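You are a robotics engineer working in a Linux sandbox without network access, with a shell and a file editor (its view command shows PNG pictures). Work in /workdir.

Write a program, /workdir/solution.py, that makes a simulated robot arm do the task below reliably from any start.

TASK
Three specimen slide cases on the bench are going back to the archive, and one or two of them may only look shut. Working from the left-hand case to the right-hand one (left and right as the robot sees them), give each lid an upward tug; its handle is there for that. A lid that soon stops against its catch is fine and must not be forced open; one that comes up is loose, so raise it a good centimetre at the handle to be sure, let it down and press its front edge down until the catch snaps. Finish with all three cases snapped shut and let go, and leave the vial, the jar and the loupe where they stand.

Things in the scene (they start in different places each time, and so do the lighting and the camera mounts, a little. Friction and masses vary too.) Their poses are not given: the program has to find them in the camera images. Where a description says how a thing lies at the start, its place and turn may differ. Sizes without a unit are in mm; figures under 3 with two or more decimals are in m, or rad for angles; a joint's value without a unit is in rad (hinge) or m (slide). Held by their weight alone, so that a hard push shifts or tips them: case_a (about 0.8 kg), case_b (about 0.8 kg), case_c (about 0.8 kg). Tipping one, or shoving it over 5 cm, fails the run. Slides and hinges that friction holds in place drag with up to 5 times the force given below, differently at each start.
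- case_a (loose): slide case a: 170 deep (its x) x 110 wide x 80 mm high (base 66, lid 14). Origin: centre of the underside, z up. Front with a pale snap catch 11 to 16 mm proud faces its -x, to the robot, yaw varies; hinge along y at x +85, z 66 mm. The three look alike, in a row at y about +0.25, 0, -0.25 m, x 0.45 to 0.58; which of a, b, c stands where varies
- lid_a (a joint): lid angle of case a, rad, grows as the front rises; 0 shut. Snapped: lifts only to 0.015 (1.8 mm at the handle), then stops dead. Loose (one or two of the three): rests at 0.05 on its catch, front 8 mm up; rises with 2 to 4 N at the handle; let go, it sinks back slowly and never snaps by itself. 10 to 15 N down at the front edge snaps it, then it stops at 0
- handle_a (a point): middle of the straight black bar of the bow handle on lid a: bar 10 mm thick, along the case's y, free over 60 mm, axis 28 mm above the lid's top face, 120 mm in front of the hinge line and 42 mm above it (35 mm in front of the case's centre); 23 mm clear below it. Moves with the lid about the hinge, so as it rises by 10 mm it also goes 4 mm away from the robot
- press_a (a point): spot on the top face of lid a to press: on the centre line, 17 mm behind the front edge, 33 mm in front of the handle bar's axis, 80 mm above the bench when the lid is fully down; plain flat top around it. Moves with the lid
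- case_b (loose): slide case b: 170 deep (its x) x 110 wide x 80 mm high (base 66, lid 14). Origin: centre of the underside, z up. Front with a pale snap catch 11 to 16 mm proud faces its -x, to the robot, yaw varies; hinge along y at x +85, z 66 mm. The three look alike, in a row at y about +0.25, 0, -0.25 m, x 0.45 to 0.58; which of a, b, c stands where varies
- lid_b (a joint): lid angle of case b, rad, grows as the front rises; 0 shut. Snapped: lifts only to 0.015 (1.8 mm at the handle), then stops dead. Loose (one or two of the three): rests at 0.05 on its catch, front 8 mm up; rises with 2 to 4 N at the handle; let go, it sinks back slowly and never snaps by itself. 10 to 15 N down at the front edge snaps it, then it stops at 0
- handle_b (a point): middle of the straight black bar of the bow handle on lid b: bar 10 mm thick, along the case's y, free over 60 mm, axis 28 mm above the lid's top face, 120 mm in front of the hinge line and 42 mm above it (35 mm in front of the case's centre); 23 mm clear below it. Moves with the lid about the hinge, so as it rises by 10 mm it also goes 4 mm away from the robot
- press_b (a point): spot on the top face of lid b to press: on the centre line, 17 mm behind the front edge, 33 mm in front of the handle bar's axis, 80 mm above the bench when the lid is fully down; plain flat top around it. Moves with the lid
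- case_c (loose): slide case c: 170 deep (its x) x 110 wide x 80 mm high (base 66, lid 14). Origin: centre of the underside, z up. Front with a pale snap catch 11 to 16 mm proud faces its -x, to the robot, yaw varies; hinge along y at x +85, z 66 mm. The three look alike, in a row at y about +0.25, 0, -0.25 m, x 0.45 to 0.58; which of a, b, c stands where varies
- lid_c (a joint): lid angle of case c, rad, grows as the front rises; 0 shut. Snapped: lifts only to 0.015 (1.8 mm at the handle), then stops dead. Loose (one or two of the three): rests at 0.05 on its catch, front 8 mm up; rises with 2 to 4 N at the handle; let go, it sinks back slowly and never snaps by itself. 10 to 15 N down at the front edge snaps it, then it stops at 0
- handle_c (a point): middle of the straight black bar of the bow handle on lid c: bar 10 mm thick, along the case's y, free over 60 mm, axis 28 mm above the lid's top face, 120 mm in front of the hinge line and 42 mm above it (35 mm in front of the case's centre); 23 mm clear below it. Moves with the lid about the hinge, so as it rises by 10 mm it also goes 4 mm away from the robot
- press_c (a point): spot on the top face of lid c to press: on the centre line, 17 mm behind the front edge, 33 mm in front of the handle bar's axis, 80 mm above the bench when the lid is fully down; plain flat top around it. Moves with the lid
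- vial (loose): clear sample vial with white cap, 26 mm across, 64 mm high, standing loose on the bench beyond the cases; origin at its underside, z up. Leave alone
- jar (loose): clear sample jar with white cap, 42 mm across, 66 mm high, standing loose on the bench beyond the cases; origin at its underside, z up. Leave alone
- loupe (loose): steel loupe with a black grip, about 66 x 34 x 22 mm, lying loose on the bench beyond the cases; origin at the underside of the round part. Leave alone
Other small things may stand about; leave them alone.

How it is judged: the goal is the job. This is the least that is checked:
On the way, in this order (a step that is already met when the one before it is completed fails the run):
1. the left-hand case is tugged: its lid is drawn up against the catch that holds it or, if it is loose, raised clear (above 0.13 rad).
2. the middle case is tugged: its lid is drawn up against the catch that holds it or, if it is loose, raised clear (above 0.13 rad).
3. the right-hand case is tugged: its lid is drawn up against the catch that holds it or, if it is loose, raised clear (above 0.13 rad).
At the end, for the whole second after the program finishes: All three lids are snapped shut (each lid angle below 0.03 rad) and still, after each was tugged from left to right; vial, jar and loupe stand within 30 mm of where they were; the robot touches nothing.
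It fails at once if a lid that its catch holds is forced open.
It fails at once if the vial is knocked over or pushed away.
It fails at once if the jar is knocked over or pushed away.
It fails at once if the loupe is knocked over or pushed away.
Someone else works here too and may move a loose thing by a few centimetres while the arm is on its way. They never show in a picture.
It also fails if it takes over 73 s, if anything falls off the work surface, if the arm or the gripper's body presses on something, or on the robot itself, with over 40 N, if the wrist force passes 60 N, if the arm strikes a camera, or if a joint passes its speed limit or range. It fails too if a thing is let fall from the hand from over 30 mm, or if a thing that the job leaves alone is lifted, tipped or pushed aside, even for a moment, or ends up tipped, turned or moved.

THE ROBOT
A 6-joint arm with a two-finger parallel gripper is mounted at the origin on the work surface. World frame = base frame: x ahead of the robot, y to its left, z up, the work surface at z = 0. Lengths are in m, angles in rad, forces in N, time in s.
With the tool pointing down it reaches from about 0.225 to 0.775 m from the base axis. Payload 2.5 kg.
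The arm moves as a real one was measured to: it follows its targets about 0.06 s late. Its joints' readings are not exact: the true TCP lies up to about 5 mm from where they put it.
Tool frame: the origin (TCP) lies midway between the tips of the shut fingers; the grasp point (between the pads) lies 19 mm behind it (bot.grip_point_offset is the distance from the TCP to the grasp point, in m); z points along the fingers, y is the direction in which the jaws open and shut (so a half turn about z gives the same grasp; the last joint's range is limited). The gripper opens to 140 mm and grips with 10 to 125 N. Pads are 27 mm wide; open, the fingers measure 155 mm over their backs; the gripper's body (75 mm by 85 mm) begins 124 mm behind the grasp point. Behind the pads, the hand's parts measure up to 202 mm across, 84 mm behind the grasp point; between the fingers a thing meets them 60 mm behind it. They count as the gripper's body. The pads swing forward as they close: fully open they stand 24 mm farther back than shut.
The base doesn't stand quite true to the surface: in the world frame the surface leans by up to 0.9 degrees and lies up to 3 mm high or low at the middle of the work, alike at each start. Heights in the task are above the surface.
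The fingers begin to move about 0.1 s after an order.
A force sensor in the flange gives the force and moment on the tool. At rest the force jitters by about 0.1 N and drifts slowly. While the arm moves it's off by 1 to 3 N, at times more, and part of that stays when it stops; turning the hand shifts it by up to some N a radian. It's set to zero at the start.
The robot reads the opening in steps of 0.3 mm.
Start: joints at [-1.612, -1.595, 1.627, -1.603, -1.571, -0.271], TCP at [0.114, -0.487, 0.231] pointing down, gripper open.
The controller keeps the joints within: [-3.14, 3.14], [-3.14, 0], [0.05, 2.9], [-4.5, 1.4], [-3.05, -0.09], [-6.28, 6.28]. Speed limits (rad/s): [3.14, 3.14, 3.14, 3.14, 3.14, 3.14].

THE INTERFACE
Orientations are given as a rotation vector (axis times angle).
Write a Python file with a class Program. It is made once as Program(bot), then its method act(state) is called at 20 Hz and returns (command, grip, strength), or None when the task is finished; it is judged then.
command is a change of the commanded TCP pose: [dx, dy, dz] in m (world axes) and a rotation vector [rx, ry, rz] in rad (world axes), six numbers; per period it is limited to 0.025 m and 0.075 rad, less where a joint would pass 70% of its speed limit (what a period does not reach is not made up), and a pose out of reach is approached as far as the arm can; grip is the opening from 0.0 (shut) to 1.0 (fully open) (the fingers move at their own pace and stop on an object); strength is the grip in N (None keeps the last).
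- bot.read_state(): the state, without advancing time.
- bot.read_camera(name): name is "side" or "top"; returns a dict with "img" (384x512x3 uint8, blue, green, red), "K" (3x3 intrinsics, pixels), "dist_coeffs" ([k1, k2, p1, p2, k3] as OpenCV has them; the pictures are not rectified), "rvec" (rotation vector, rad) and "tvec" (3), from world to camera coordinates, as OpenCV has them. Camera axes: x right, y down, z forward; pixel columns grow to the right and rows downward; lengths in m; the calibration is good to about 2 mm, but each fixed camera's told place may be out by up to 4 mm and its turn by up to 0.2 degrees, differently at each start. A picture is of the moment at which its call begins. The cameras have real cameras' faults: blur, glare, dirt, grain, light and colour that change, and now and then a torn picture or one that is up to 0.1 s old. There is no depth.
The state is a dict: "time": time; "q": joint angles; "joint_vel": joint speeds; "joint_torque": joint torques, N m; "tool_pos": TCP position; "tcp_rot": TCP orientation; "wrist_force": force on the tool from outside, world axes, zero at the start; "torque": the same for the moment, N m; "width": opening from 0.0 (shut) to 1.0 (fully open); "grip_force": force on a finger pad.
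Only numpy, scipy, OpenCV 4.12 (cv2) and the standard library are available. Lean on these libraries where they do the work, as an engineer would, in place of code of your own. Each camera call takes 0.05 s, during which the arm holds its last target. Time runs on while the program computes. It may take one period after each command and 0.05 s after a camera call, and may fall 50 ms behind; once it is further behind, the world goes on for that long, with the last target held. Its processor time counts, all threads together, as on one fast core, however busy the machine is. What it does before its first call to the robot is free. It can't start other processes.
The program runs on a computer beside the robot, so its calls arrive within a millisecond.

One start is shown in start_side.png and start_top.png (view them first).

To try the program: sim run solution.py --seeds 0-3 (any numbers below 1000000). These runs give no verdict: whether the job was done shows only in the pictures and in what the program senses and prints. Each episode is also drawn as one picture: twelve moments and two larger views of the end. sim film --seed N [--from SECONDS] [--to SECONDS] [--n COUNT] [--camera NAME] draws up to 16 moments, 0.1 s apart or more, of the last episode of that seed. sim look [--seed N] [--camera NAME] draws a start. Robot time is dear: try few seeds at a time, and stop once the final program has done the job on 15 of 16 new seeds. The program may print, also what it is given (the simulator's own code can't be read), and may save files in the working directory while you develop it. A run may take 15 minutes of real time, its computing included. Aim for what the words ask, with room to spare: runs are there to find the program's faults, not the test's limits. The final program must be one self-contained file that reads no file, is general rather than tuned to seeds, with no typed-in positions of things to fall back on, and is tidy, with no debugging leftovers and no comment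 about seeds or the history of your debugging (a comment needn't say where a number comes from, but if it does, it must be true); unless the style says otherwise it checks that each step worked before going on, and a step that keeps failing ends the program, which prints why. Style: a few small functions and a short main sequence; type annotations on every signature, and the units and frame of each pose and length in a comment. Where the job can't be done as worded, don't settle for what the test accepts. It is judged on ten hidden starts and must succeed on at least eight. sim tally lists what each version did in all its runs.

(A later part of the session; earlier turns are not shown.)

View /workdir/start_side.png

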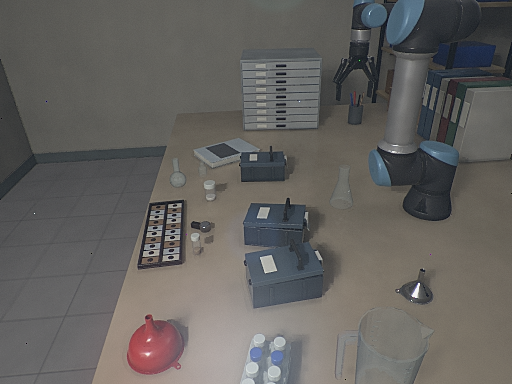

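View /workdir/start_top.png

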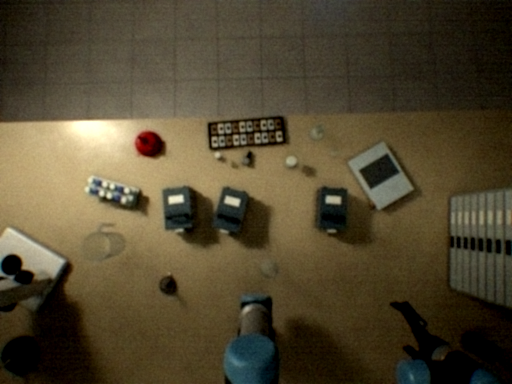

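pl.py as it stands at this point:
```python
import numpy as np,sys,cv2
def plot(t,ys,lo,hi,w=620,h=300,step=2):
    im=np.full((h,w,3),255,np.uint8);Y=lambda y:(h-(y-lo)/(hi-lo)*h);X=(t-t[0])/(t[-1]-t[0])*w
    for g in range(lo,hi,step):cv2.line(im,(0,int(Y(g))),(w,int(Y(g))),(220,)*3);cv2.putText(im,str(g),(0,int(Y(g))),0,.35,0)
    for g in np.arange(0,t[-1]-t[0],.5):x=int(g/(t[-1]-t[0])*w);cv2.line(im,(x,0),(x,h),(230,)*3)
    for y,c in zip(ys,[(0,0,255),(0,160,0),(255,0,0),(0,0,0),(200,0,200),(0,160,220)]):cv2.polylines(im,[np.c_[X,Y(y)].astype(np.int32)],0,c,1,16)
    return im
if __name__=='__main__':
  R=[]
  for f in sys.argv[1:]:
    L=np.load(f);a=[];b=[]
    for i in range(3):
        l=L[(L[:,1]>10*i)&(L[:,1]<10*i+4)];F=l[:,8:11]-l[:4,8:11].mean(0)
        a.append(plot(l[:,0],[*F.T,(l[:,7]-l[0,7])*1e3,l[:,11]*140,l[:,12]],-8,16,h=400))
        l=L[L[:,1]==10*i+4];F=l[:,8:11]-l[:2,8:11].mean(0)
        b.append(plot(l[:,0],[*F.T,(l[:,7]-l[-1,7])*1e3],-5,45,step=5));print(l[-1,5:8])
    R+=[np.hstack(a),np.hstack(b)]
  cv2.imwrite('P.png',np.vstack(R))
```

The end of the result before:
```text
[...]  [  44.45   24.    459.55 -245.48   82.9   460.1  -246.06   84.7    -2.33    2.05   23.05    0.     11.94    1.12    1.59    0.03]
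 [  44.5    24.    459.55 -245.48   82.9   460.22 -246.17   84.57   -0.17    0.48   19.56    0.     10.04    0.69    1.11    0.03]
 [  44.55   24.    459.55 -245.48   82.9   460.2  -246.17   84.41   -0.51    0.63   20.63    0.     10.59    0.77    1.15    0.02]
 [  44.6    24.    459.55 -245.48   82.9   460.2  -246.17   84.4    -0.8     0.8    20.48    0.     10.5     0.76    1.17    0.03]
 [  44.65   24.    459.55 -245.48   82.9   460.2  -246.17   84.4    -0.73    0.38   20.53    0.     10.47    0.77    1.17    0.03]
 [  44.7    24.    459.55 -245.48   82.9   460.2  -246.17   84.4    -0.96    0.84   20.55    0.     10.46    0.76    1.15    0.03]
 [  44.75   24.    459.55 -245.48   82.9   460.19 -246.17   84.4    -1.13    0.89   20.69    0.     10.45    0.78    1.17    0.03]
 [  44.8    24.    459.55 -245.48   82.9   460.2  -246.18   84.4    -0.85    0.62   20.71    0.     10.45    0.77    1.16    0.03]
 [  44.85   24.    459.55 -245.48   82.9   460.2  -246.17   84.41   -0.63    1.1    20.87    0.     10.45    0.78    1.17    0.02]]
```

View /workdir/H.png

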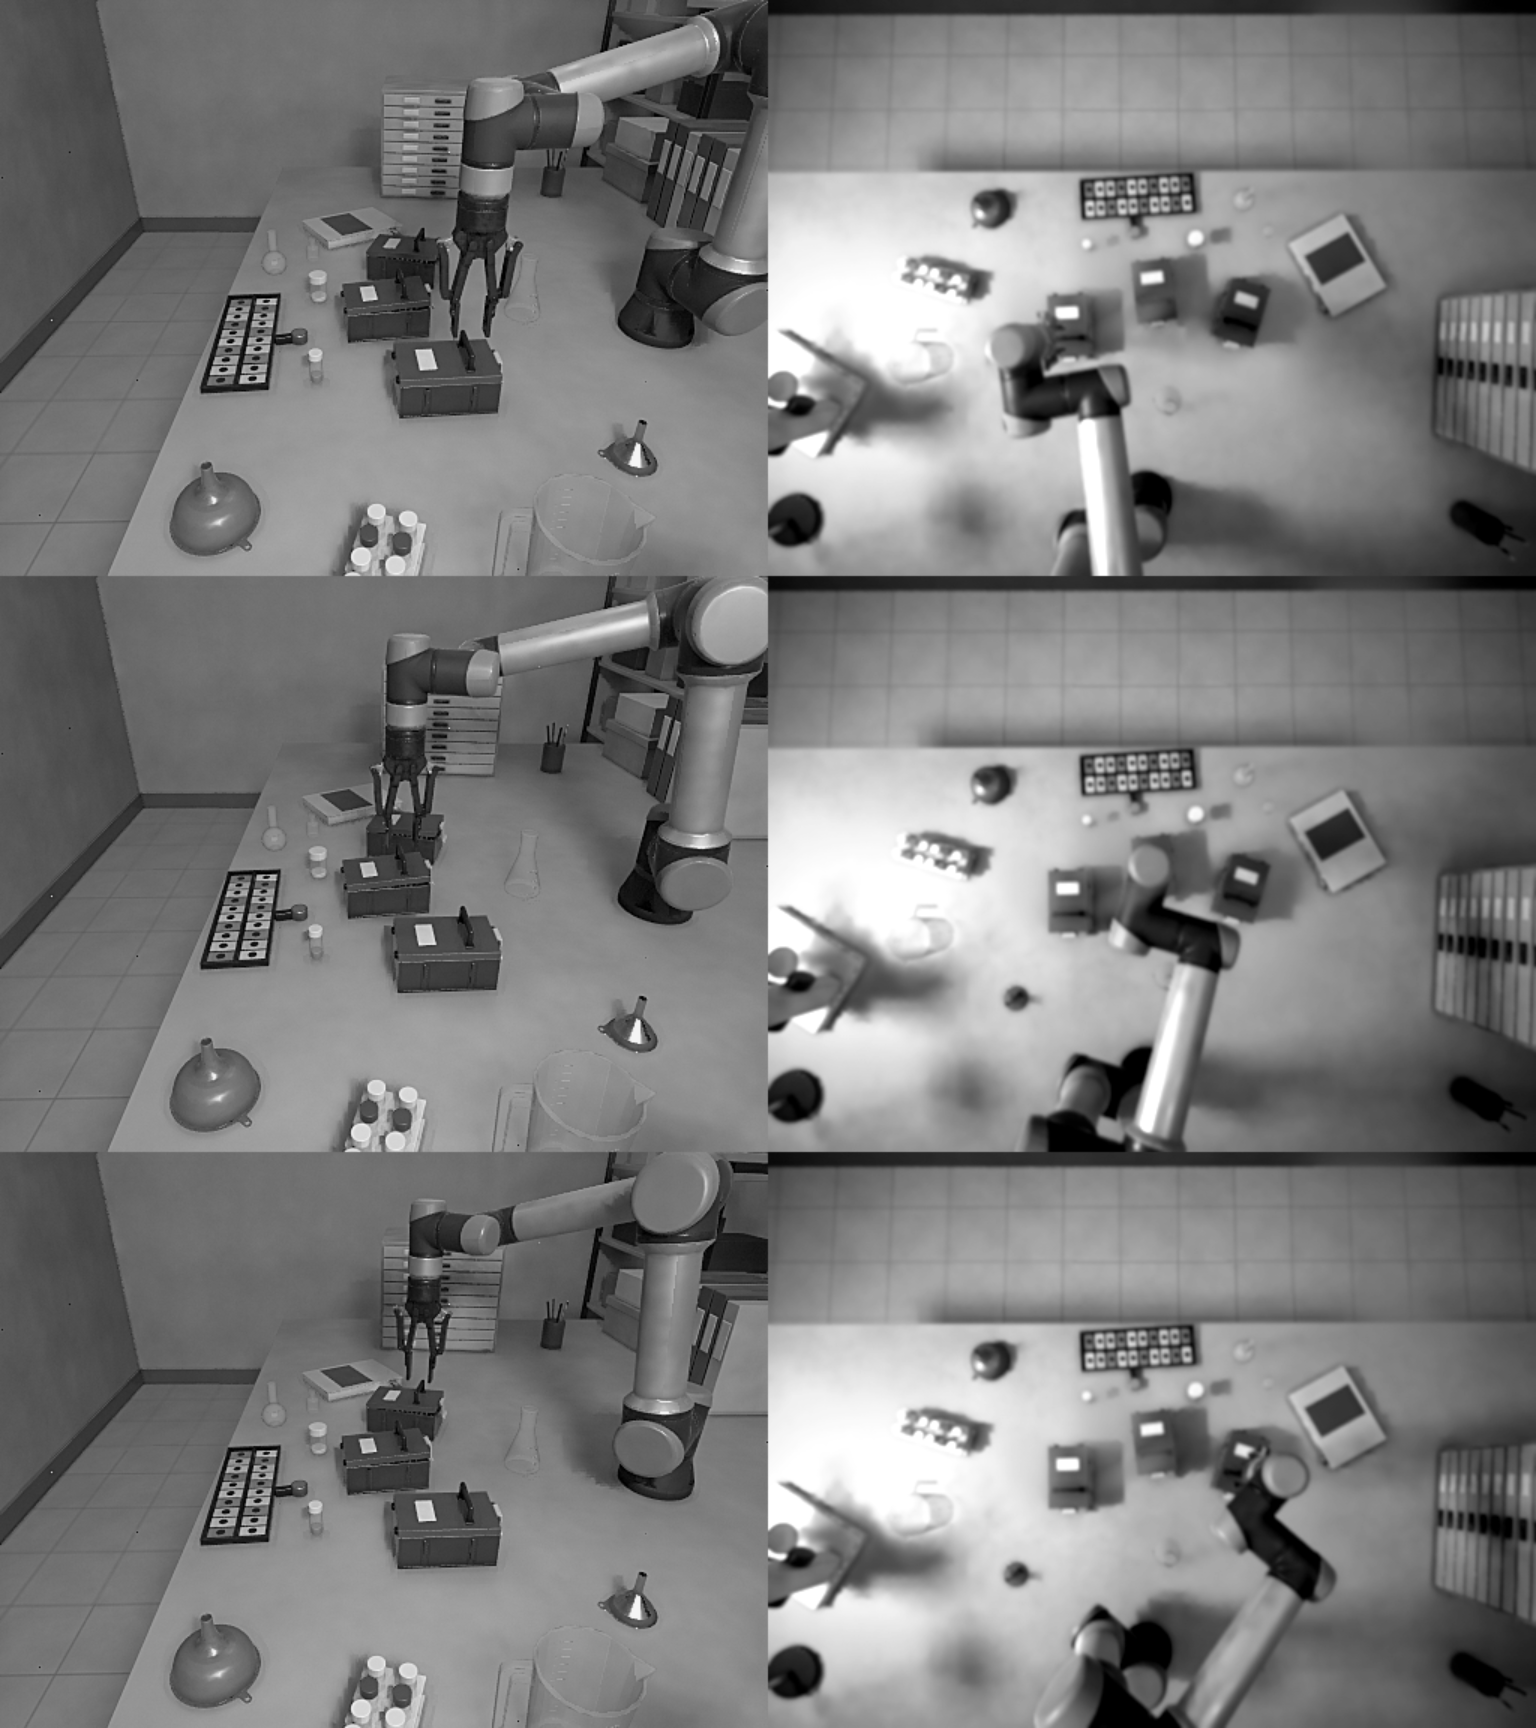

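```bash
cd /workdir; rm d/log* d/h*; cat base.py > e2.py; cat >> e2.py <<'E'
class Program(Base):
    def main(s):
        top=shoot(s.bot,'top',5);side=shoot(s.bot,'side')
        s.id='%d'%abs(top['tvec'][0]*1e5);print(s.id)
        C=sorted(labels(top,np.array([.55,0,.08,0]),(.22,.5)),key=lambda p:-p[1])
        C=[tri(top,c,side,labels(side,c,(.07,.08))[0]) for c in C];print(np.round(C,4),s.bot.read_state()['time'])
        yield from s.move(at(C[2],-.07,.15))
        for i,c in enumerate(C):
            s.tag=0;s.grip=0
            yield from s.move(at(c,-.103,.09))
            yield from s.move(at(c,-.103,.018),.1);yield from s.wait(.3);s.tag=10*i+4;f=s.st['wrist_force'][2]
            while s.st['wrist_force'][2]-f<36 and s.cmd[2]>c[2]-.015: yield from s.step(s.cmd-[0,0,.0003,0])
            yield from s.wait(.6);s.tag=0
            cv2.imwrite(f'/workdir/d/h{s.id}_{i}.png',shoot(s.bot,'side')['img'].astype(np.uint8))
            yield from s.move(at(c,-.103,.055));s.grip=.33
            yield from s.move(at(c,-.07,.055))
            yield from s.move(at(c,-.07,.016),.06);yield from s.wait(.2)
            s.tag=10*i+1;yield from s.wait(.3);s.grip=0;yield from s.wait(.6)
            s.tag=10*i+2;p=s.cmd.copy()
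            for a in np.linspace(0,.04,30):
                yield from s.step(at(p,.12*(1-np.cos(a))+.044*np.sin(a),.12*np.sin(a)))
            yield from s.wait(.3)
            yield from s.move(p,.01);yield from s.wait(.3)
            s.tag=10*i+3;s.grip=.33;yield from s.wait(.5);s.tag=0
            yield from s.move(at(c,-.07,.09))
E
sim run e2.py --seeds 0-1; python3 pl.py d/log*; python3 -c "
import numpy as np,cv2
cv2.imwrite('H.png',cv2.resize(np.hstack([cv2.imread(f'd/h2067_{i}.png')[110:290,210:350] for i in range(3)]),None,fx=4,fy=4,interpolation=2))"
```

View /workdir/P.png

View /workdir/H.png

```text
seed 0: ran (41.7 s)
  peaks (forces smoothed over 0.04 s; joint_speed as a share of its limit): {'wrist_N': 40.5, 'joint_speed': 0.42}
  printed:
    2067
    [[ 0.5246  0.2133  0.083   0.019 ]
     [ 0.6196 -0.0202  0.0806  0.1143]
     [ 0.5569 -0.2791  0.0769 -0.3323]] 0.4
seed 1: ran (44.8 s)
  peaks (forces smoothed over 0.04 s; joint_speed as a share of its limit): {'wrist_N': 39.31, 'joint_speed': 0.49}
  printed:
    3
    [[ 0.5724  0.3628  0.0881 -0.233 ]
     [ 0.5907  0.1043  0.0865  0.449 ]
     [ 0.5546 -0.2873  0.079  -0.4182]] 0.4
seed 0 drawn, picture: /workdir/pics/film_12_0.png
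seed 1 drawn, picture: /workdir/pics/film_12_1.png
2 run
[0.42336734 0.21173544 0.08276034]
[ 0.51894829 -0.03248795  0.07965573]
[ 0.4608899  -0.24673413  0.07728352]
[0.47380251 0.38759024 0.08497592]
[0.49965585 0.05925177 0.08072611]
[ 0.46184809 -0.24670275  0.07726056]
```

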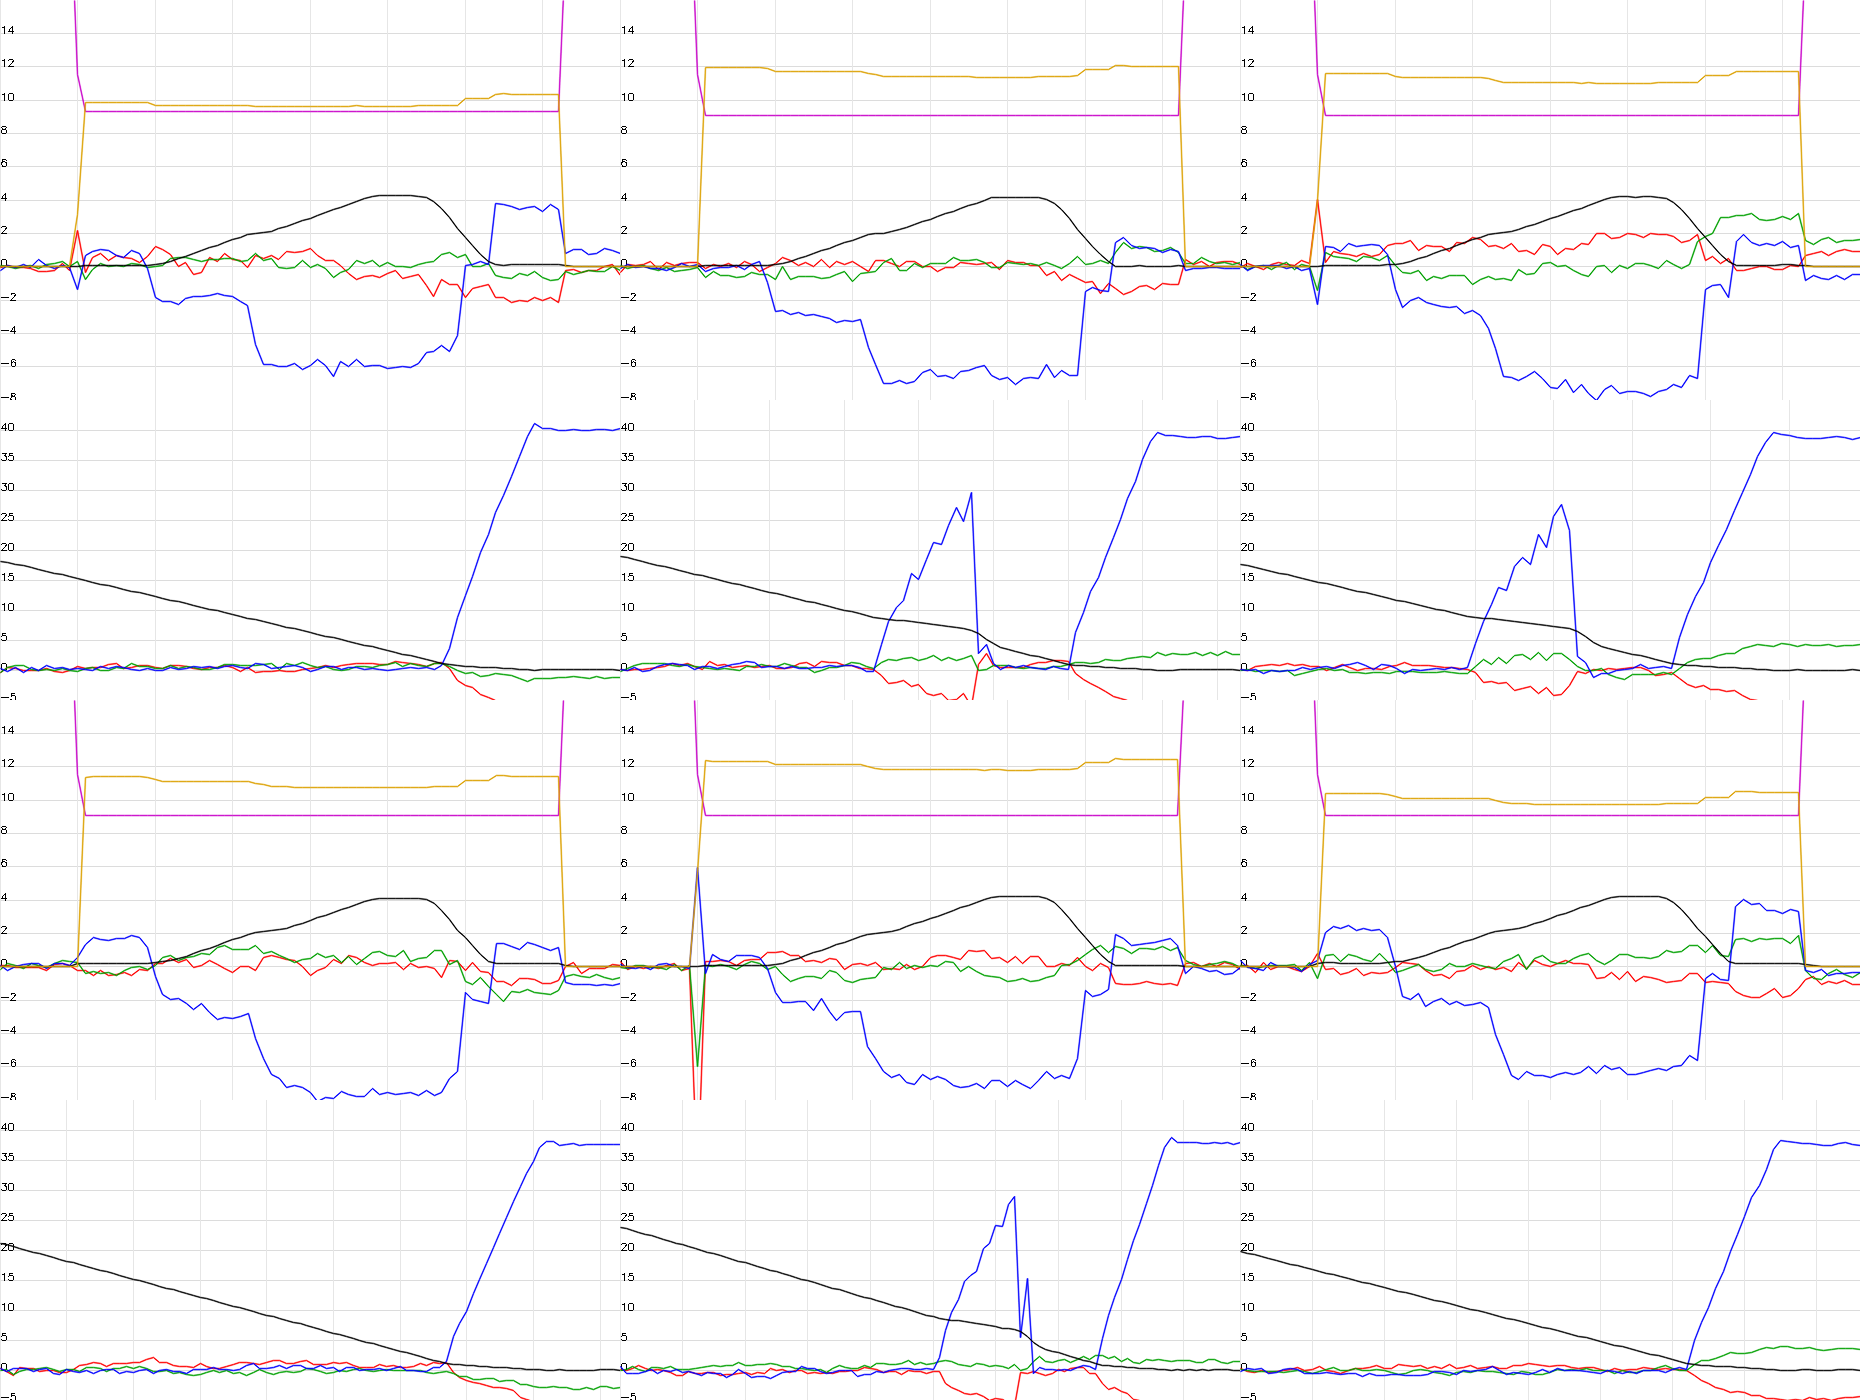

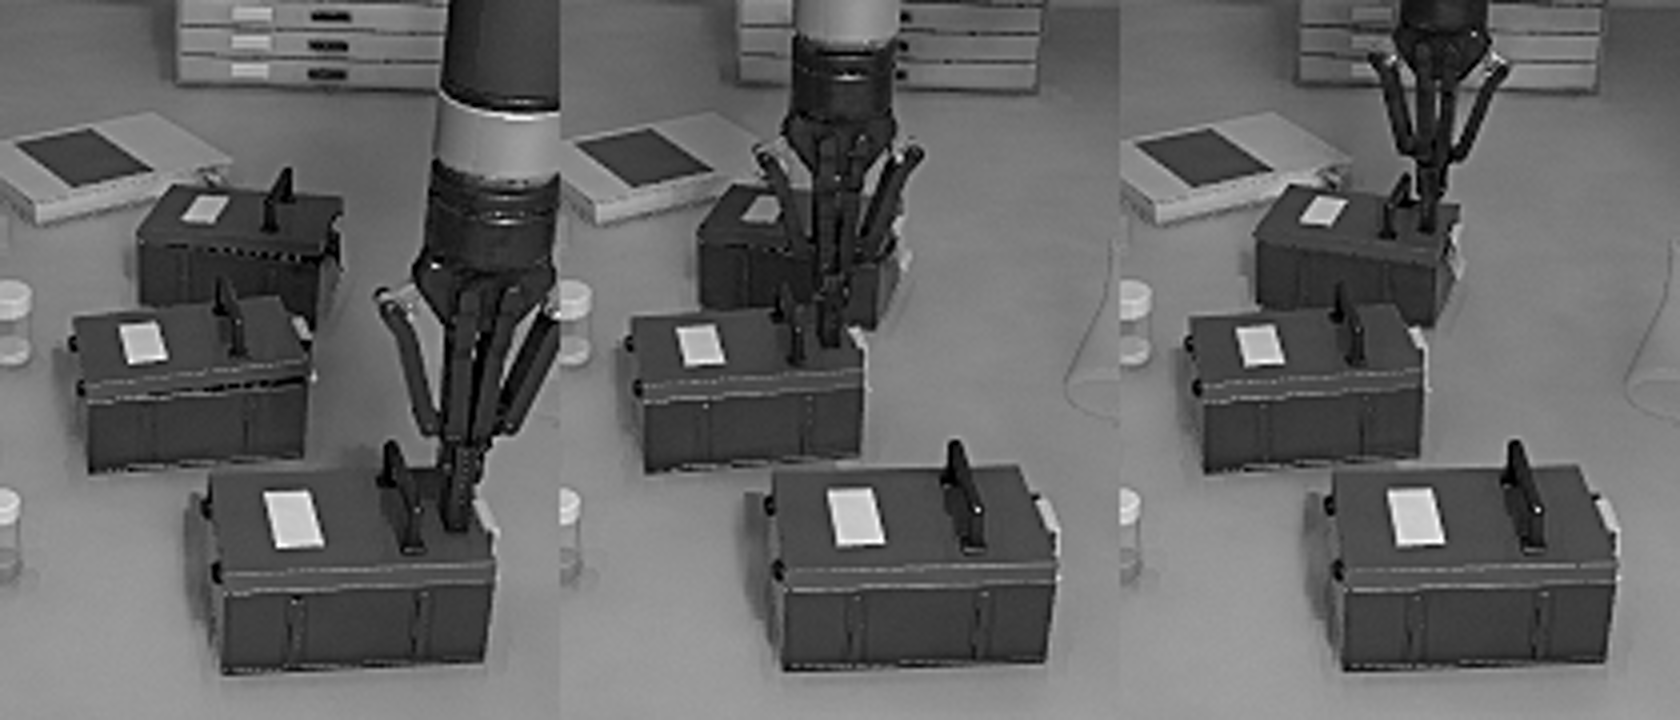

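```bash
cd /workdir; rm d/log* d/h*; cat > solution.py <<'E'
"""Tug the lids of three slide cases from left to right and snap the loose ones shut.

Units are m, rad, N and s. A pose is [x, y, z, yaw] in the world frame.
A case's pose is that of the middle of the white label on its lid; this is the origin
of the case frame, whose x points to the hinge and whose z points up.
The hand's pose is that of the TCP, pointing down, with the jaws opening along its yaw.
"""
from collections.abc import Generator
from typing import Any

import cv2
import numpy as np
from scipy.spatial.transform import Rotation

Pose = np.ndarray
Shot = dict[str, np.ndarray]  # a grey picture with its camera's calibration
Command = tuple[np.ndarray, float, float]
Steps = Generator[Command, None, Any]  # yields one command per control period

PERIOD = 0.05  # s
TRIES = 3
NAMES = ("left", "middle", "right")

# Where to search for lids: pose of the middle and half extents in x and y, m, world frame.
SEARCH_MIDDLE = np.array([0.55, 0.0, 0.08, 0.0])
SEARCH_HALF = (0.24, 0.52)

# Lengths in m, case frame.
LABEL_SIZE = np.array([0.031, 0.061])  # along x and y
HANDLE_X = -0.070
PRESS_X = -0.103
HINGE_TO_BAR = np.array([-0.120, 0.0, 0.042])  # with the lid shut
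TRAVEL_Z = 0.085
HOVER_Z = 0.055
GRASP_Z = 0.016
PRESS_START_Z = 0.020
PRESS_END_Z = -0.018

# Lid angles, rad.
LOOSE_REST = 0.05
LOOSE_RAISE = 0.125  # 14 mm at the handle
WITHIN_PLAY = 0.011  # a snapped lid has not met its catch yet
BEYOND_PLAY = 0.030  # it has, even allowing for the give in the arm

# Gripper openings, m.
FULL_OPENING = 0.140
BAR_OPENING = 0.050
BAR_THICKNESS = 0.010

# Forces, N.
GRIP_FORCE = 10.0
LOOSE_STEP = 1.4  # most that the pull grows beyond the play on a loose lid
CATCH_STEP = 2.8  # least that it grows against a catch
LID_PULL = 5.0  # between the pull that lifts a lid and the pull that lifts a case's front
TOUCH_FORCE = 6.0
SEAT_FORCE = 10.0
PRESS_LIMIT = 42.0

SNAP_TRAVEL = 0.0045  # m down from first touch; only a lid that has snapped gives this much


class StepFailed(Exception):
    """A step did not have the effect it should."""


def offset(pose: Pose, local: Any) -> np.ndarray:
    """Turn points in the frame of a pose into world points, both in m."""
    return pose[:3] + Rotation.from_euler("z", pose[3]).apply(local)


def over(case: Pose, x: float, z: float) -> Pose:
    """World pose of the hand at (x, 0, z), m, in the case frame."""
    return np.r_[offset(case, [x, 0.0, z]), case[3]]


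def agree(a: Pose, b: Pose) -> bool:
    """Whether two world poses are the same within the cameras' error (m, rad)."""
    return bool(np.linalg.norm((a - b)[:2]) < 0.009 and abs(a[3] - b[3]) < 0.12)


def shoot(bot: Any, camera: str) -> Shot:
    """Take the median of a few frames, which removes grain and torn pictures."""
    frames = [bot.read_camera(camera) for _ in range(5)]
    greys = [cv2.cvtColor(frame["img"], cv2.COLOR_BGR2GRAY) for frame in frames]
    return {**frames[0], "img": np.median(greys, axis=0).astype(np.float32)}


def rectify(shot: Shot, pose: Pose, half: tuple[float, float],
            cell: float) -> tuple[np.ndarray, np.ndarray]:
    """Resample a shot on a level grid round a world pose (half extents and cell in m).

    Returns the picture and the world point, m, of each of its cells.
    """
    x, y = np.meshgrid(*[np.arange(-h, h + cell / 2, cell) for h in half])
    points = offset(pose, np.c_[x.ravel(), y.ravel(), np.zeros(x.size)])
    pixels, _ = cv2.projectPoints(points, shot["rvec"], shot["tvec"], shot["K"], shot["dist_coeffs"])
    pixels = pixels.reshape(*x.shape, 2).astype(np.float32)
    return cv2.remap(shot["img"], pixels, None, cv2.INTER_CUBIC), points.reshape(*x.shape, 3)


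def fit_label(shot: Shot, pose: Pose) -> Pose | None:
    """World pose of the bright patch at a rough world pose, if it has a label's size."""
    for _ in range(3):
        patch, points = rectify(shot, pose, (0.034, 0.042), 0.001)
        bright = patch > np.percentile(patch, [25, 85]).mean()
        _, blobs = cv2.connectedComponents(bright.astype(np.uint8))
        label = points[blobs == blobs.flat[blobs.size // 2]]
        if len(label) < 3:
            return None
        variances, axes = np.linalg.eigh(np.cov(label[:, :2].T))
        pose = np.r_[label.mean(axis=0), np.arctan(axes[1, 0] / axes[0, 0])]
    return pose if np.allclose(np.sqrt(12 * abs(variances)), LABEL_SIZE, rtol=0.2) else None


def find_labels(shot: Shot, middle: Pose, half: tuple[float, float]) -> list[Pose]:
    """World poses of the labels, best first, within half extents (m) level with a world pose."""
    view, points = rectify(shot, middle, half, 0.004)
    template = np.pad(np.ones((15, 7), np.float32), ((4, 4), (6, 6)))
    scores = cv2.matchTemplate(view, template, cv2.TM_CCOEFF_NORMED)
    peaks = (scores > 0.55) & (scores == cv2.dilate(scores, np.ones((21, 21))))
    cells = np.argwhere(peaks)[np.argsort(-scores[peaks])] + np.array(template.shape) // 2
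    fits = [fit_label(shot, np.r_[points[row, col], middle[3]]) for row, col in cells]
    return [fit for fit in fits if fit is not None]


def triangulate(top: Shot, side: Shot, label: Pose) -> Pose:
    """Correct a label's world pose from the top shot by crossing its ray with the side shot's."""
    seen = find_labels(side, label, (0.06, 0.08))
    if not seen:
        return label
    points = np.array([label[:3], seen[0][:3]])
    rays = points + [cv2.Rodrigues(shot["rvec"])[0].T @ shot["tvec"] for shot in (top, side)]
    along = np.linalg.lstsq(rays.T * [1, -1], points[1] - points[0], rcond=None)[0]
    return np.r_[(points + along[:, None] * rays).mean(axis=0), label[3]]


def find_cases(bot: Any) -> list[Pose]:
    """World poses of the three cases, from left to right."""
    for _ in range(TRIES):
        top, side = shoot(bot, "top"), shoot(bot, "side")
        labels = find_labels(top, SEARCH_MIDDLE, SEARCH_HALF)[:3]
        if len(labels) == 3:
            return sorted((triangulate(top, side, label) for label in labels), key=lambda p: -p[1])
    raise StepFailed(f"only {len(labels)} of the three cases can be seen")


class Hand:
    """Keeps the commanded pose and opening, and turns motions into commands."""

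    def __init__(self, bot: Any) -> None:
        self.bot = bot
        self.state = bot.read_state()
        jaws = Rotation.from_rotvec(self.state["tcp_rot"]).apply([0, 1, 0])
        self.pose = np.r_[self.state["tool_pos"], np.arctan(jaws[1] / jaws[0])]  # world frame
        self.opening = BAR_OPENING  # m

    def step(self, pose: Pose) -> Steps:
        """Command a nearby world pose for one period; return the upward force on the hand, N."""
        change, self.pose = pose - self.pose, pose
        yield np.r_[change[:3], 0.0, 0.0, change[3]], self.opening / FULL_OPENING, GRIP_FORCE
        return self.state["wrist_force"][2]

    def weigh(self) -> Steps:
        """Come to rest and return the mean upward force on the hand, N."""
        forces = []
        for _ in range(6):
            forces.append((yield from self.step(self.pose)))
        return np.mean(forces[2:])

    def move(self, goal: Pose, speed: float = 0.25) -> Steps:
        """Move smoothly in a straight line to a world pose at a mean speed, m/s."""
        start, way = self.pose, goal - self.pose
        seconds = max(np.linalg.norm(way[:3]) / speed, abs(way[3]) / 0.8, 0.4)
        for phase in np.linspace(0, np.pi, round(seconds / PERIOD) + 1)[1:]:
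            yield from self.step(start + way * (1 - np.cos(phase)) / 2)

    def lower(self, z: float, speed: float, force: float) -> Steps:
        """Go down (m/s) to a world height (m); return True if the force (N) is met first."""
        while self.pose[2] > z:
            if (yield from self.step(self.pose - [0, 0, speed * PERIOD, 0])) > force:
                return True
        return False

    def set_jaws(self, opening: float, seconds: float) -> Steps:
        """Bring the jaws steadily to an opening, m."""
        for self.opening in np.linspace(self.opening, opening, round(seconds / PERIOD)):
            yield from self.step(self.pose)
        yield from self.weigh()

    def check_hold(self) -> None:
        """Fail unless the pads are squeezing something as thick as the handle's bar."""
        gap = self.state["width"] * FULL_OPENING  # m
        if abs(gap - BAR_THICKNESS) > 0.004 or self.state["grip_force"] < GRIP_FORCE / 3:
            raise StepFailed(f"the handle is not in the jaws (gap {gap * 1000:.0f} mm)")

    def withdraw(self) -> Steps:
        """Let go and rise clear of the handles."""
        if self.state["width"] * FULL_OPENING > BAR_THICKNESS / 2:
            yield from self.set_jaws(BAR_OPENING, 0.2)
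        yield from self.move(np.r_[self.pose[:2], SEARCH_MIDDLE[2] + TRAVEL_Z, self.pose[3]], 0.1)


def approach(hand: Hand, cases: list[Pose], index: int, x: float) -> Steps:
    """Hover over a case at x (m, case frame); if it has been moved, find the cases anew."""
    unmoved = False
    for _ in range(TRIES):
        case = cases[index]
        if np.linalg.norm((over(case, x, 0.0) - hand.pose)[:2]) > 0.05:
            yield from hand.move(over(case, x, TRAVEL_Z))
        yield from hand.move(over(case, x, HOVER_Z))
        seen = find_labels(shoot(hand.bot, "side"), case, (0.06, 0.08))
        if unmoved or any(agree(label, case) for label in seen):
            return case
        # Back off towards the base and up (m, world frame), out of the top camera's way.
        yield from hand.move(over(case, x, TRAVEL_Z))
        yield from hand.move(np.r_[0.33, hand.pose[1], 0.28, hand.pose[3]])
        cases[:] = find_cases(hand.bot)
        unmoved = agree(cases[index], case)
    raise StepFailed("the case keeps moving")


def swing(hand: Hand, grasp: Pose, rest: float, start: float, end: float, seconds: float) -> Steps:
    """Carry the handle round the hinge and return the upward force on the hand there, N.

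    grasp is the hand's world pose with the lid at angle rest; start and end are added to rest.
    """
    at_rest = Rotation.from_euler("y", rest).apply(HINGE_TO_BAR)
    for angle in np.linspace(start, end, round(seconds / PERIOD) + 1)[1:]:
        shift = Rotation.from_euler("y", angle).apply(at_rest) - at_rest  # m, case frame
        yield from hand.step(np.r_[offset(grasp, shift), grasp[3]])
    force = yield from hand.weigh()
    hand.check_hold()
    return force


def tug(hand: Hand, case: Pose) -> Steps:
    """Tug the lid of the case (world pose) below the hand; return whether it is loose."""
    free = yield from hand.weigh()
    if (yield from hand.lower(case[2] + GRASP_Z, 0.02, free + TOUCH_FORCE)):
        raise StepFailed("the fingers met something on the way to the handle")
    free = yield from hand.weigh()
    yield from hand.set_jaws(0.0, 1.0)
    hand.check_hold()
    grasp = hand.pose
    slack_pull = free - (yield from swing(hand, grasp, 0.0, 0.0, WITHIN_PLAY, 0.3))
    pull = free - (yield from swing(hand, grasp, 0.0, WITHIN_PLAY, BEYOND_PLAY, 0.4))
    loose = pull - slack_pull < LOOSE_STEP and pull < LID_PULL
    caught = pull - slack_pull > CATCH_STEP and pull > LID_PULL
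    if loose:
        yield from swing(hand, grasp, LOOSE_REST, BEYOND_PLAY, LOOSE_RAISE, 1.0)
        yield from swing(hand, grasp, LOOSE_REST, LOOSE_RAISE, 0.0, 1.2)
    else:
        yield from swing(hand, grasp, 0.0, BEYOND_PLAY, 0.0, 0.5)
    yield from hand.set_jaws(BAR_OPENING, 0.2)
    yield from hand.move(over(case, HANDLE_X, HOVER_Z))
    if not (loose or caught):
        raise StepFailed(f"the tug is unclear (pull {slack_pull:.1f} N, then {pull:.1f} N)")
    return loose


def press(hand: Hand, case: Pose) -> Steps:
    """Press the lid of the case (world pose) below the hand until it snaps and is seated."""
    yield from hand.set_jaws(0.0, 0.2)
    free = yield from hand.weigh()
    if (yield from hand.lower(case[2] + PRESS_START_Z, 0.02, free + TOUCH_FORCE)):
        raise StepFailed("the fingers met something on the way to the lid")
    lowest = case[2] + PRESS_END_Z  # m, world frame
    if not (yield from hand.lower(lowest, 0.012, free + TOUCH_FORCE)):
        raise StepFailed("the fingers missed the lid")
    snapped = hand.state["tool_pos"][2] - SNAP_TRAVEL  # m, world frame
    while hand.state["tool_pos"][2] > snapped:
        force = yield from hand.step(hand.pose - [0, 0, 0.006 * PERIOD, 0])
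        if force > free + PRESS_LIMIT or hand.pose[2] < lowest:
            raise StepFailed(f"the catch did not snap under {force - free:.0f} N")
    if not (yield from hand.lower(lowest, 0.006, free + SEAT_FORCE)):
        raise StepFailed("the fingers slipped off the lid")


def attempt(action: Any, hand: Hand, cases: list[Pose], index: int, x: float) -> Steps:
    """Do an action over a case at x (m, case frame), starting afresh if it fails."""
    for _ in range(TRIES):
        try:
            case = yield from approach(hand, cases, index, x)
            return (yield from action(hand, case))
        except StepFailed as failure:
            print(f"{NAMES[index]} case: {failure}")
            yield from hand.withdraw()
    raise StepFailed(f"could not {action.__name__} the {NAMES[index]} lid in {TRIES} tries")


def main(hand: Hand) -> Steps:
    """Check the three lids from left to right and shut those that are loose."""
    cases = find_cases(hand.bot)
    yield from hand.move(over(cases[-1], HANDLE_X, 2 * TRAVEL_Z))  # round the base, not past it
    for index, name in enumerate(NAMES):
        loose = yield from attempt(tug, hand, cases, index, HANDLE_X)
        if loose:
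            yield from attempt(press, hand, cases, index, PRESS_X)
        print(f"{name} case: {'was loose, now snapped shut' if loose else 'held by its catch'}")
        yield from hand.withdraw()
        hand.opening = BAR_OPENING


class Program:
    """Feeds the robot's state to the main sequence and passes on its commands."""

    def __init__(self, bot: Any) -> None:
        self.hand = Hand(bot)
        self.steps = main(self.hand)

    def act(self, state: dict[str, Any]) -> Command | None:
        self.hand.state = state
        try:
            return next(self.steps, None)
        except StepFailed as failure:
            print(f"Stopped: {failure}")
            return None
E
sed -i 's/^from collections.abc import Generator/from collections.abc import Callable, Generator/; s/^def attempt(action: Any, hand: Hand, cases: list\[Pose\], index: int, x: float) -> Steps:/def attempt(action: Callable[[Hand, Pose], Steps], hand: Hand, cases: list[Pose],\n            index: int, x: float) -> Steps:/' solution.py
cat > wrap.txt <<'E'

import pickle
REC={'shots':[],'log':[],'cases':[]}
_shoot,_swing,_fc,_press,_P=shoot,swing,find_cases,press,Program
def shoot(bot,cam):
    s=_shoot(bot,cam);REC['shots'].append((cam,{**s,'img':s['img'].astype(np.uint8)}));return s
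def find_cases(bot):
    c=_fc(bot);REC['cases'].append(list(c));print('survey t=%.1f'%bot.read_state()['time'],np.round(np.array(c)*[1e3,1e3,1e3,57.3]).astype(int).tolist());return c
SW=[]
def swing(hand,g,r,a,b,t):
    f=yield from _swing(hand,g,r,a,b,t);SW.append((f,hand.state['tool_pos'][2]-g[2]))
    if b==0: print('  tug step %.1f'%(SW[0][0]-SW[1][0]),'pull',[round(float(W[-len(SW)-2]-x[0]),1) for x in SW],'rise',[round(float(x[1])*1e3,1) for x in SW]);SW.clear()
    return f
W=[];_w=Hand.weigh
def w(s):
    f=yield from _w(s);W.append(f);return f
Hand.weigh=w
def press(hand,case):
    n=len(REC['log'])
    try: yield from _press(hand,case)
    finally:
        l=np.array(REC['log'][n:]);f=l[:,6]-l[12,6];print('  press peak %.1f last %.1f travel %.1f endz-label %.1f'%(f.max(),f[-1],(l[np.argmax(f>6),3]-l[-1,3])*1e3,(l[-1,3]-case[2])*1e3))
class Program(_P):
    def act(s,st):
        REC['log'].append(np.r_[st['time'],st['tool_pos'],st['wrist_force'],st['width']])
        r=super().act(st)
        if r is None:
            e=shoot(s.hand.bot,'side');k=[i for i,x in enumerate(REC['shots']) if x[0]=='top'][-1]
            b=REC['shots'][k+1][1];b={**b,'img':b['img'].astype(np.float32)};o=[]
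            for c in REC['cases'][-1]:
                u,v=find_labels(b,c,(.08,.1)),find_labels(e,c,(.08,.1))
                o.append(np.round((v[0]-u[0])[[0,1,3]]*[1e3,1e3,57.3]).astype(int).tolist() if u and v else None)
            id=int(time.time()*1000)%10**8;print('shift',o,'id',id);pickle.dump(REC,open(f'/workdir/d/r{id}.pkl','wb'))
        return r
import time
E
cat > t1.py <<'E'
import pickle,glob,numpy as np,time,solution as S
class B:
    def __init__(s,d):s.d=d;s.i=0
    def read_camera(s,n):s.i+=1;return s.d[n][s.i%6]
for f in sorted(glob.glob('d/g*.pkl')):
    b=B(pickle.load(open(f,'rb')));t=time.process_time();C=S.find_cases(b);t=time.process_time()-t;sd=S.shoot(b,'side')
    print(round(t,2),len(S.find_labels(S.shoot(b,'top'),S.SEARCH_MIDDLE,S.SEARCH_HALF)),np.round(np.array(C)*[1e3,1e3,1e3,57.3]).astype(int).tolist(),[[np.round((l-c)*[1e3,1e3,0,57.3]).astype(int).tolist() for l in S.find_labels(sd,c,(.06,.08))] for c in C])
E
python3 t1.py; cat solution.py wrap.txt > dev.py; sim run dev.py --seeds 2-5
```

```text
0.2 3 [[591, 362, 85, -17], [533, 36, 79, 5], [496, -322, 71, -14]] [[[0, 0, 0, -2]], [[1, 0, 0, 0]], [[1, 0, 0, 0]]]
0.06 3 [[527, 186, 83, 5], [596, -64, 83, 10], [611, -214, 82, 10]] [[[-1, 0, 0, 0]], [[0, 0, 0, -1]], [[-1, 0, 0, -2]]]
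0.06 3 [[525, 213, 83, 1], [620, -20, 81, 6], [557, -279, 77, -19]] [[[-2, 0, 0, 1]], [[-2, 1, 0, -2]], [[-2, 1, 0, -3]]]
0.05 3 [[572, 363, 88, -14], [591, 104, 87, 26], [555, -287, 79, -24]] [[[2, 0, 0, 0]], [[2, 0, 0, -1]], [[1, 0, 0, -2]]]
0.05 3 [[561, 147, 81, -31], [642, -115, 76, -1], [584, -310, 71, 2]] [[[2, 0, 0, -2]], [[2, -1, 0, -1]], [[3, -1, 0, 1]]]
0.05 3 [[558, 345, 85, -6], [549, 79, 80, 14], [644, -179, 80, -14]] [[[1, 0, 0, -1]], [[1, 0, 0, 1]], [[0, 0, 0, -2]]]
0.06 4 [[540, 331, 87, -5], [527, 61, 81, -12], [448, -308, 79, -9]] [[[0, 0, 0, -1]], [[1, 0, 0, 0]], [[1, 0, 0, -2]]]
0.05 3 [[474, 349, 87, 13], [550, -4, 82, 10], [449, -306, 77, -26]] [[[2, 0, 0, 0]], [[2, 0, 0, -1]], [[2, 0, 0, -1]]]
seed 2: ran (60.9 s)
  peaks (forces smoothed over 0.04 s; joint_speed as a share of its limit): {'wrist_N': 28.63, 'joint_speed': 0.42}; upsets: ['case_a was moved 19 mm at 4.2 s']
  printed:
    survey t=0.5 [[591, 362, 85, -17], [533, 36, 79, 5], [496, -322, 71, -14]]
    survey t=7.2 [[607, 353, 84, -17], [533, 36, 79, 5], [496, -322, 71, -14]]
      tug step 1.6 pull [2.4, 4.0, -0.8] rise [1.1, 3.3, 0.1]
    left case: the tug is unclear (pull 2.4 N, then 4.0 N)
      tug step 0.5 pull [2.4, 2.8, 1.9, -3.9] rise [1.1, 3.3, 14.0, 0.3]
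      press peak 29.8 last 12.7 travel 7.8 endz-label 1.1
    left case: was loose, now snapped shut
      tug step 0.8 pull [2.3, 3.1, 3.2, -6.3] rise [1.2, 3.4, 14.1, 0.3]
      press peak 28.9 last 11.6 travel 7.8 endz-label 2.1
    middle case: was loose, now snapped shut
      tug step 5.3 pull [2.2, 7.5, -0.6] rise [1.2, 3.0, 0.0]
    right case: held by its catch
    shift [[0, 4, 2], [6, 4, 1], [7, -2, -1]] id 88811304
seed 3: ran (51.7 s)
  peaks (forces smoothed over 0.04 s; joint_speed as a share of its limit): {'wrist_N': 26.65, 'joint_speed': 0.28}; upsets: ['case_a was moved 25 mm at 2.5 s']
  printed:
    survey t=0.5 [[527, 186, 83, 5], [596, -64, 83, 10], [611, -214, 82, 10]]
      tug step 4.0 pull [2.4, 6.3, -2.1] rise [1.2, 3.1, 0.1]
    left case: held by its catch
    survey t=16.1 [[526, 187, 83, 4], [584, -43, 84, 10], [611, -214, 82, 10]]
      tug step 0.6 pull [2.6, 3.3, 3.1, -5.6] rise [1.1, 3.4, 14.1, 0.4]
      press peak 26.4 last 10.2 travel 7.7 endz-label -3.6
    middle case: was loose, now snapped shut
      tug step 0.6 pull [2.0, 2.5, 2.3, -3.7] rise [1.1, 3.3, 14.1, 0.3]
      press peak 26.8 last 10.0 travel 7.7 endz-label -4.1
    right case: was loose, now snapped shut
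    shift [[0, 0, 0], [1, 4, 3], [1, 5, 3]] id 88804671
seed 4: ran (47.75 s)
  peaks (forces smoothed over 0.04 s; joint_speed as a share of its limit): {'wrist_N': 28.45, 'joint_speed': 0.43}
  printed:
    survey t=0.5 [[561, 147, 81, -31], [642, -115, 76, -1], [584, -310, 71, 2]]
      tug step 1.1 pull [2.2, 3.2, 2.8, -3.5] rise [1.2, 3.4, 14.1, 0.2]
      press peak 27.4 last 11.0 travel 7.7 endz-label 1.8
    left case: was loose, now snapped shut
      tug step 0.6 pull [2.7, 3.2, 3.8, -4.3] rise [1.1, 3.3, 14.0, 0.4]
      press peak 28.5 last 11.8 travel 7.8 endz-label 2.9
    middle case: was loose, now snapped shut
      tug step 5.2 pull [2.2, 7.4, -0.0] rise [1.1, 2.9, 0.0]
    right case: held by its catch
    shift [[-4, 6, 1], [0, 5, 0], [1, 0, 0]] id 88796678
seed 5: ran (49.0 s)
  peaks (forces smoothed over 0.04 s; joint_speed as a share of its limit): {'wrist_N': 28.15, 'joint_speed': 0.41}
  printed:
    survey t=0.5 [[540, 331, 87, -5], [527, 61, 81, -12], [448, -308, 79, -9]]
      tug step 1.3 pull [1.1, 2.4, 2.4, -6.0] rise [1.2, 3.4, 14.1, 0.4]
      press peak 27.6 last 11.8 travel 7.7 endz-label -2.2
    left case: was loose, now snapped shut
      tug step 4.6 pull [2.0, 6.7, -2.0] rise [1.2, 3.1, 0.1]
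    middle case: held by its catch
      tug step 0.8 pull [2.5, 3.3, 2.8, -4.6] rise [1.2, 3.4, 14.1, 0.2]
      press peak 27.2 last 12.1 travel 7.8 endz-label -0.8
    right case: was loose, now snapped shut
    shift [[-2, 3, 0], [-1, 0, 0], [1, 4, 2]] id 88796989
seed 2 drawn, picture: /workdir/pics/film_16_2.png
seed 3 drawn, picture: /workdir/pics/film_16_3.png
seed 4 drawn, picture: /workdir/pics/film_16_4.png
seed 5 drawn, picture: /workdir/pics/film_16_5.png
4 run
```

View /workdir/pics/film_16_2.png

```bash
cd /workdir; cat > t2.py <<'E'
import pickle,glob,numpy as np,cv2,solution as S
def cands(shot):
    view,points=S.rectify(shot,S.SEARCH_MIDDLE,S.SEARCH_HALF,.004)
    t=np.pad(np.ones((15,7),np.float32),((4,4),(6,6)));s=cv2.matchTemplate(view,t,cv2.TM_CCOEFF_NORMED)
    pk=(s>.55)&(s==cv2.dilate(s,np.ones((21,21))));o=[]
    for r,c in np.argwhere(pk)[np.argsort(-s[pk])]:
        p=points[r+11,c+9];o.append((round(float(s[r,c]),2),np.round(p[:2],2).tolist(),S.fit_label(shot,np.r_[p,0]) is not None))
    return o
for f in sorted(glob.glob('d/r*.pkl')):
    for cam,s in pickle.load(open(f,'rb'))['shots']:
        if cam=='top': print(f,cands({**s,'img':s['img'].astype(np.float32)})[2:])
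E
python3 t2.py; sim tally
```

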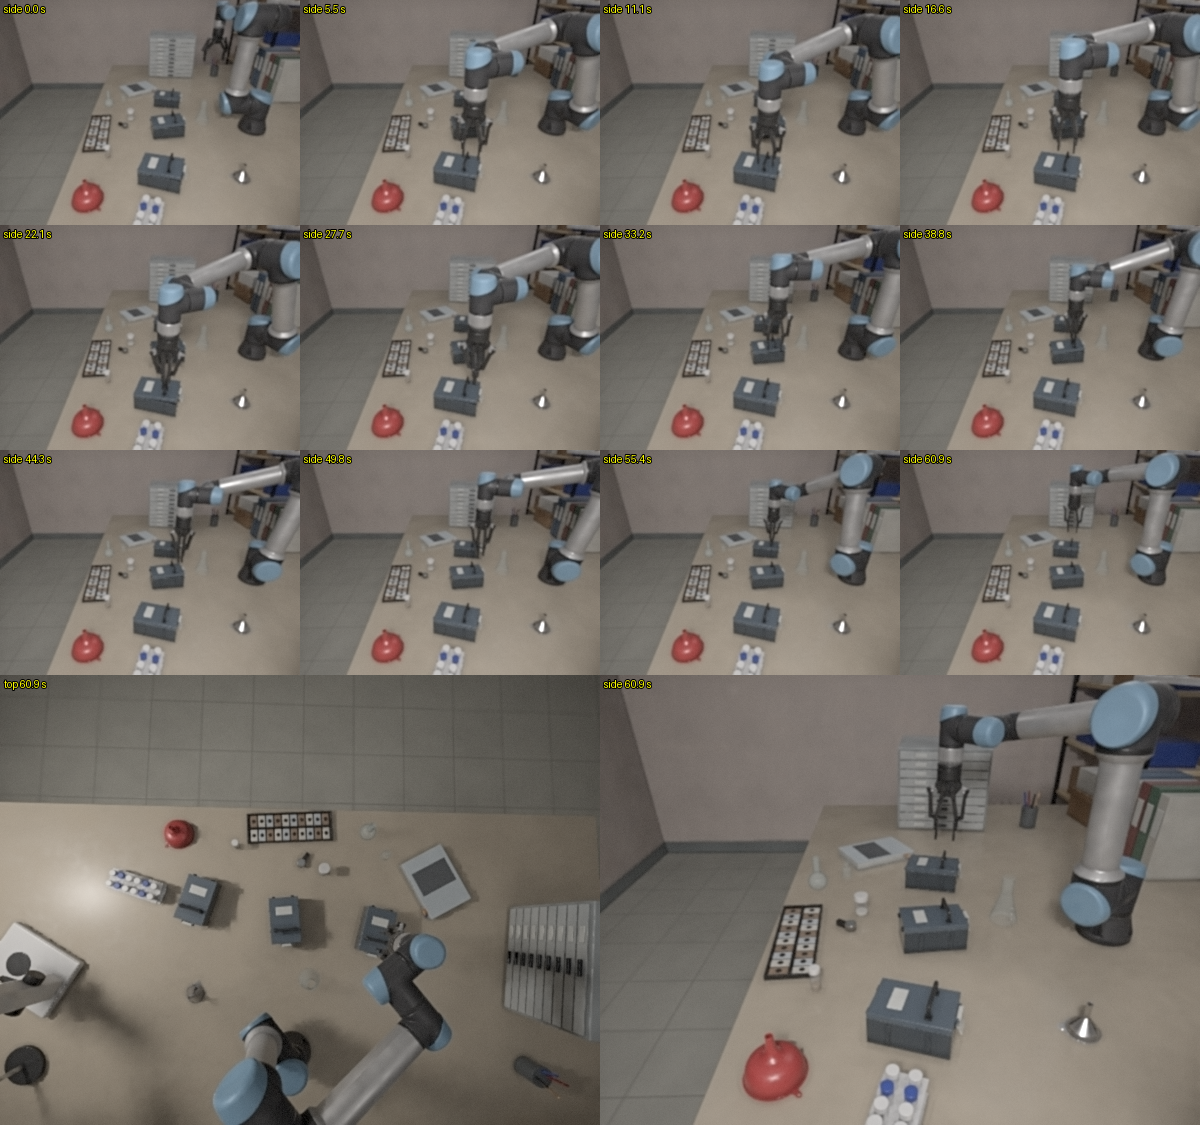

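```text
d/r88796678.pkl [(0.73, [0.56, 0.15], True), (0.67, [0.75, -0.17], False)]
d/r88796989.pkl [(0.86, [0.54, 0.33], True), (0.65, [0.65, -0.3], True)]
d/r88804671.pkl [(0.87, [0.61, -0.22], True), (0.67, [0.75, -0.17], False), (0.59, [0.37, -0.06], False)]
d/r88804671.pkl [(0.87, [0.61, -0.22], True), (0.68, [0.75, -0.17], False), (0.56, [0.75, -0.33], False)]
d/r88811304.pkl [(0.84, [0.59, 0.36], True), (0.63, [0.7, -0.11], False)]
d/r88811304.pkl [(0.83, [0.61, 0.36], True), (0.63, [0.7, -0.11], False)]
version 1, grab.py: 8 runs, on seeds 0-7; peak wrist force 0 N, highest fall 0 mm, largest shift of a thing to be left alone 0 mm
version 2, e1.py: 2 runs, on seeds 0-1; peak wrist force 24 N, highest fall 0 mm, largest shift of a thing to be left alone 0 mm
version 3, e2.py: 2 runs, on seeds 0-1; peak wrist force 40 N, highest fall 0 mm, largest shift of a thing to be left alone 0 mm
version 4, dev.py: 4 runs, on seeds 2-5; peak wrist force 29 N, highest fall 0 mm, largest shift of a thing to be left alone 0 mm
The program as it stands hasn't run.
```

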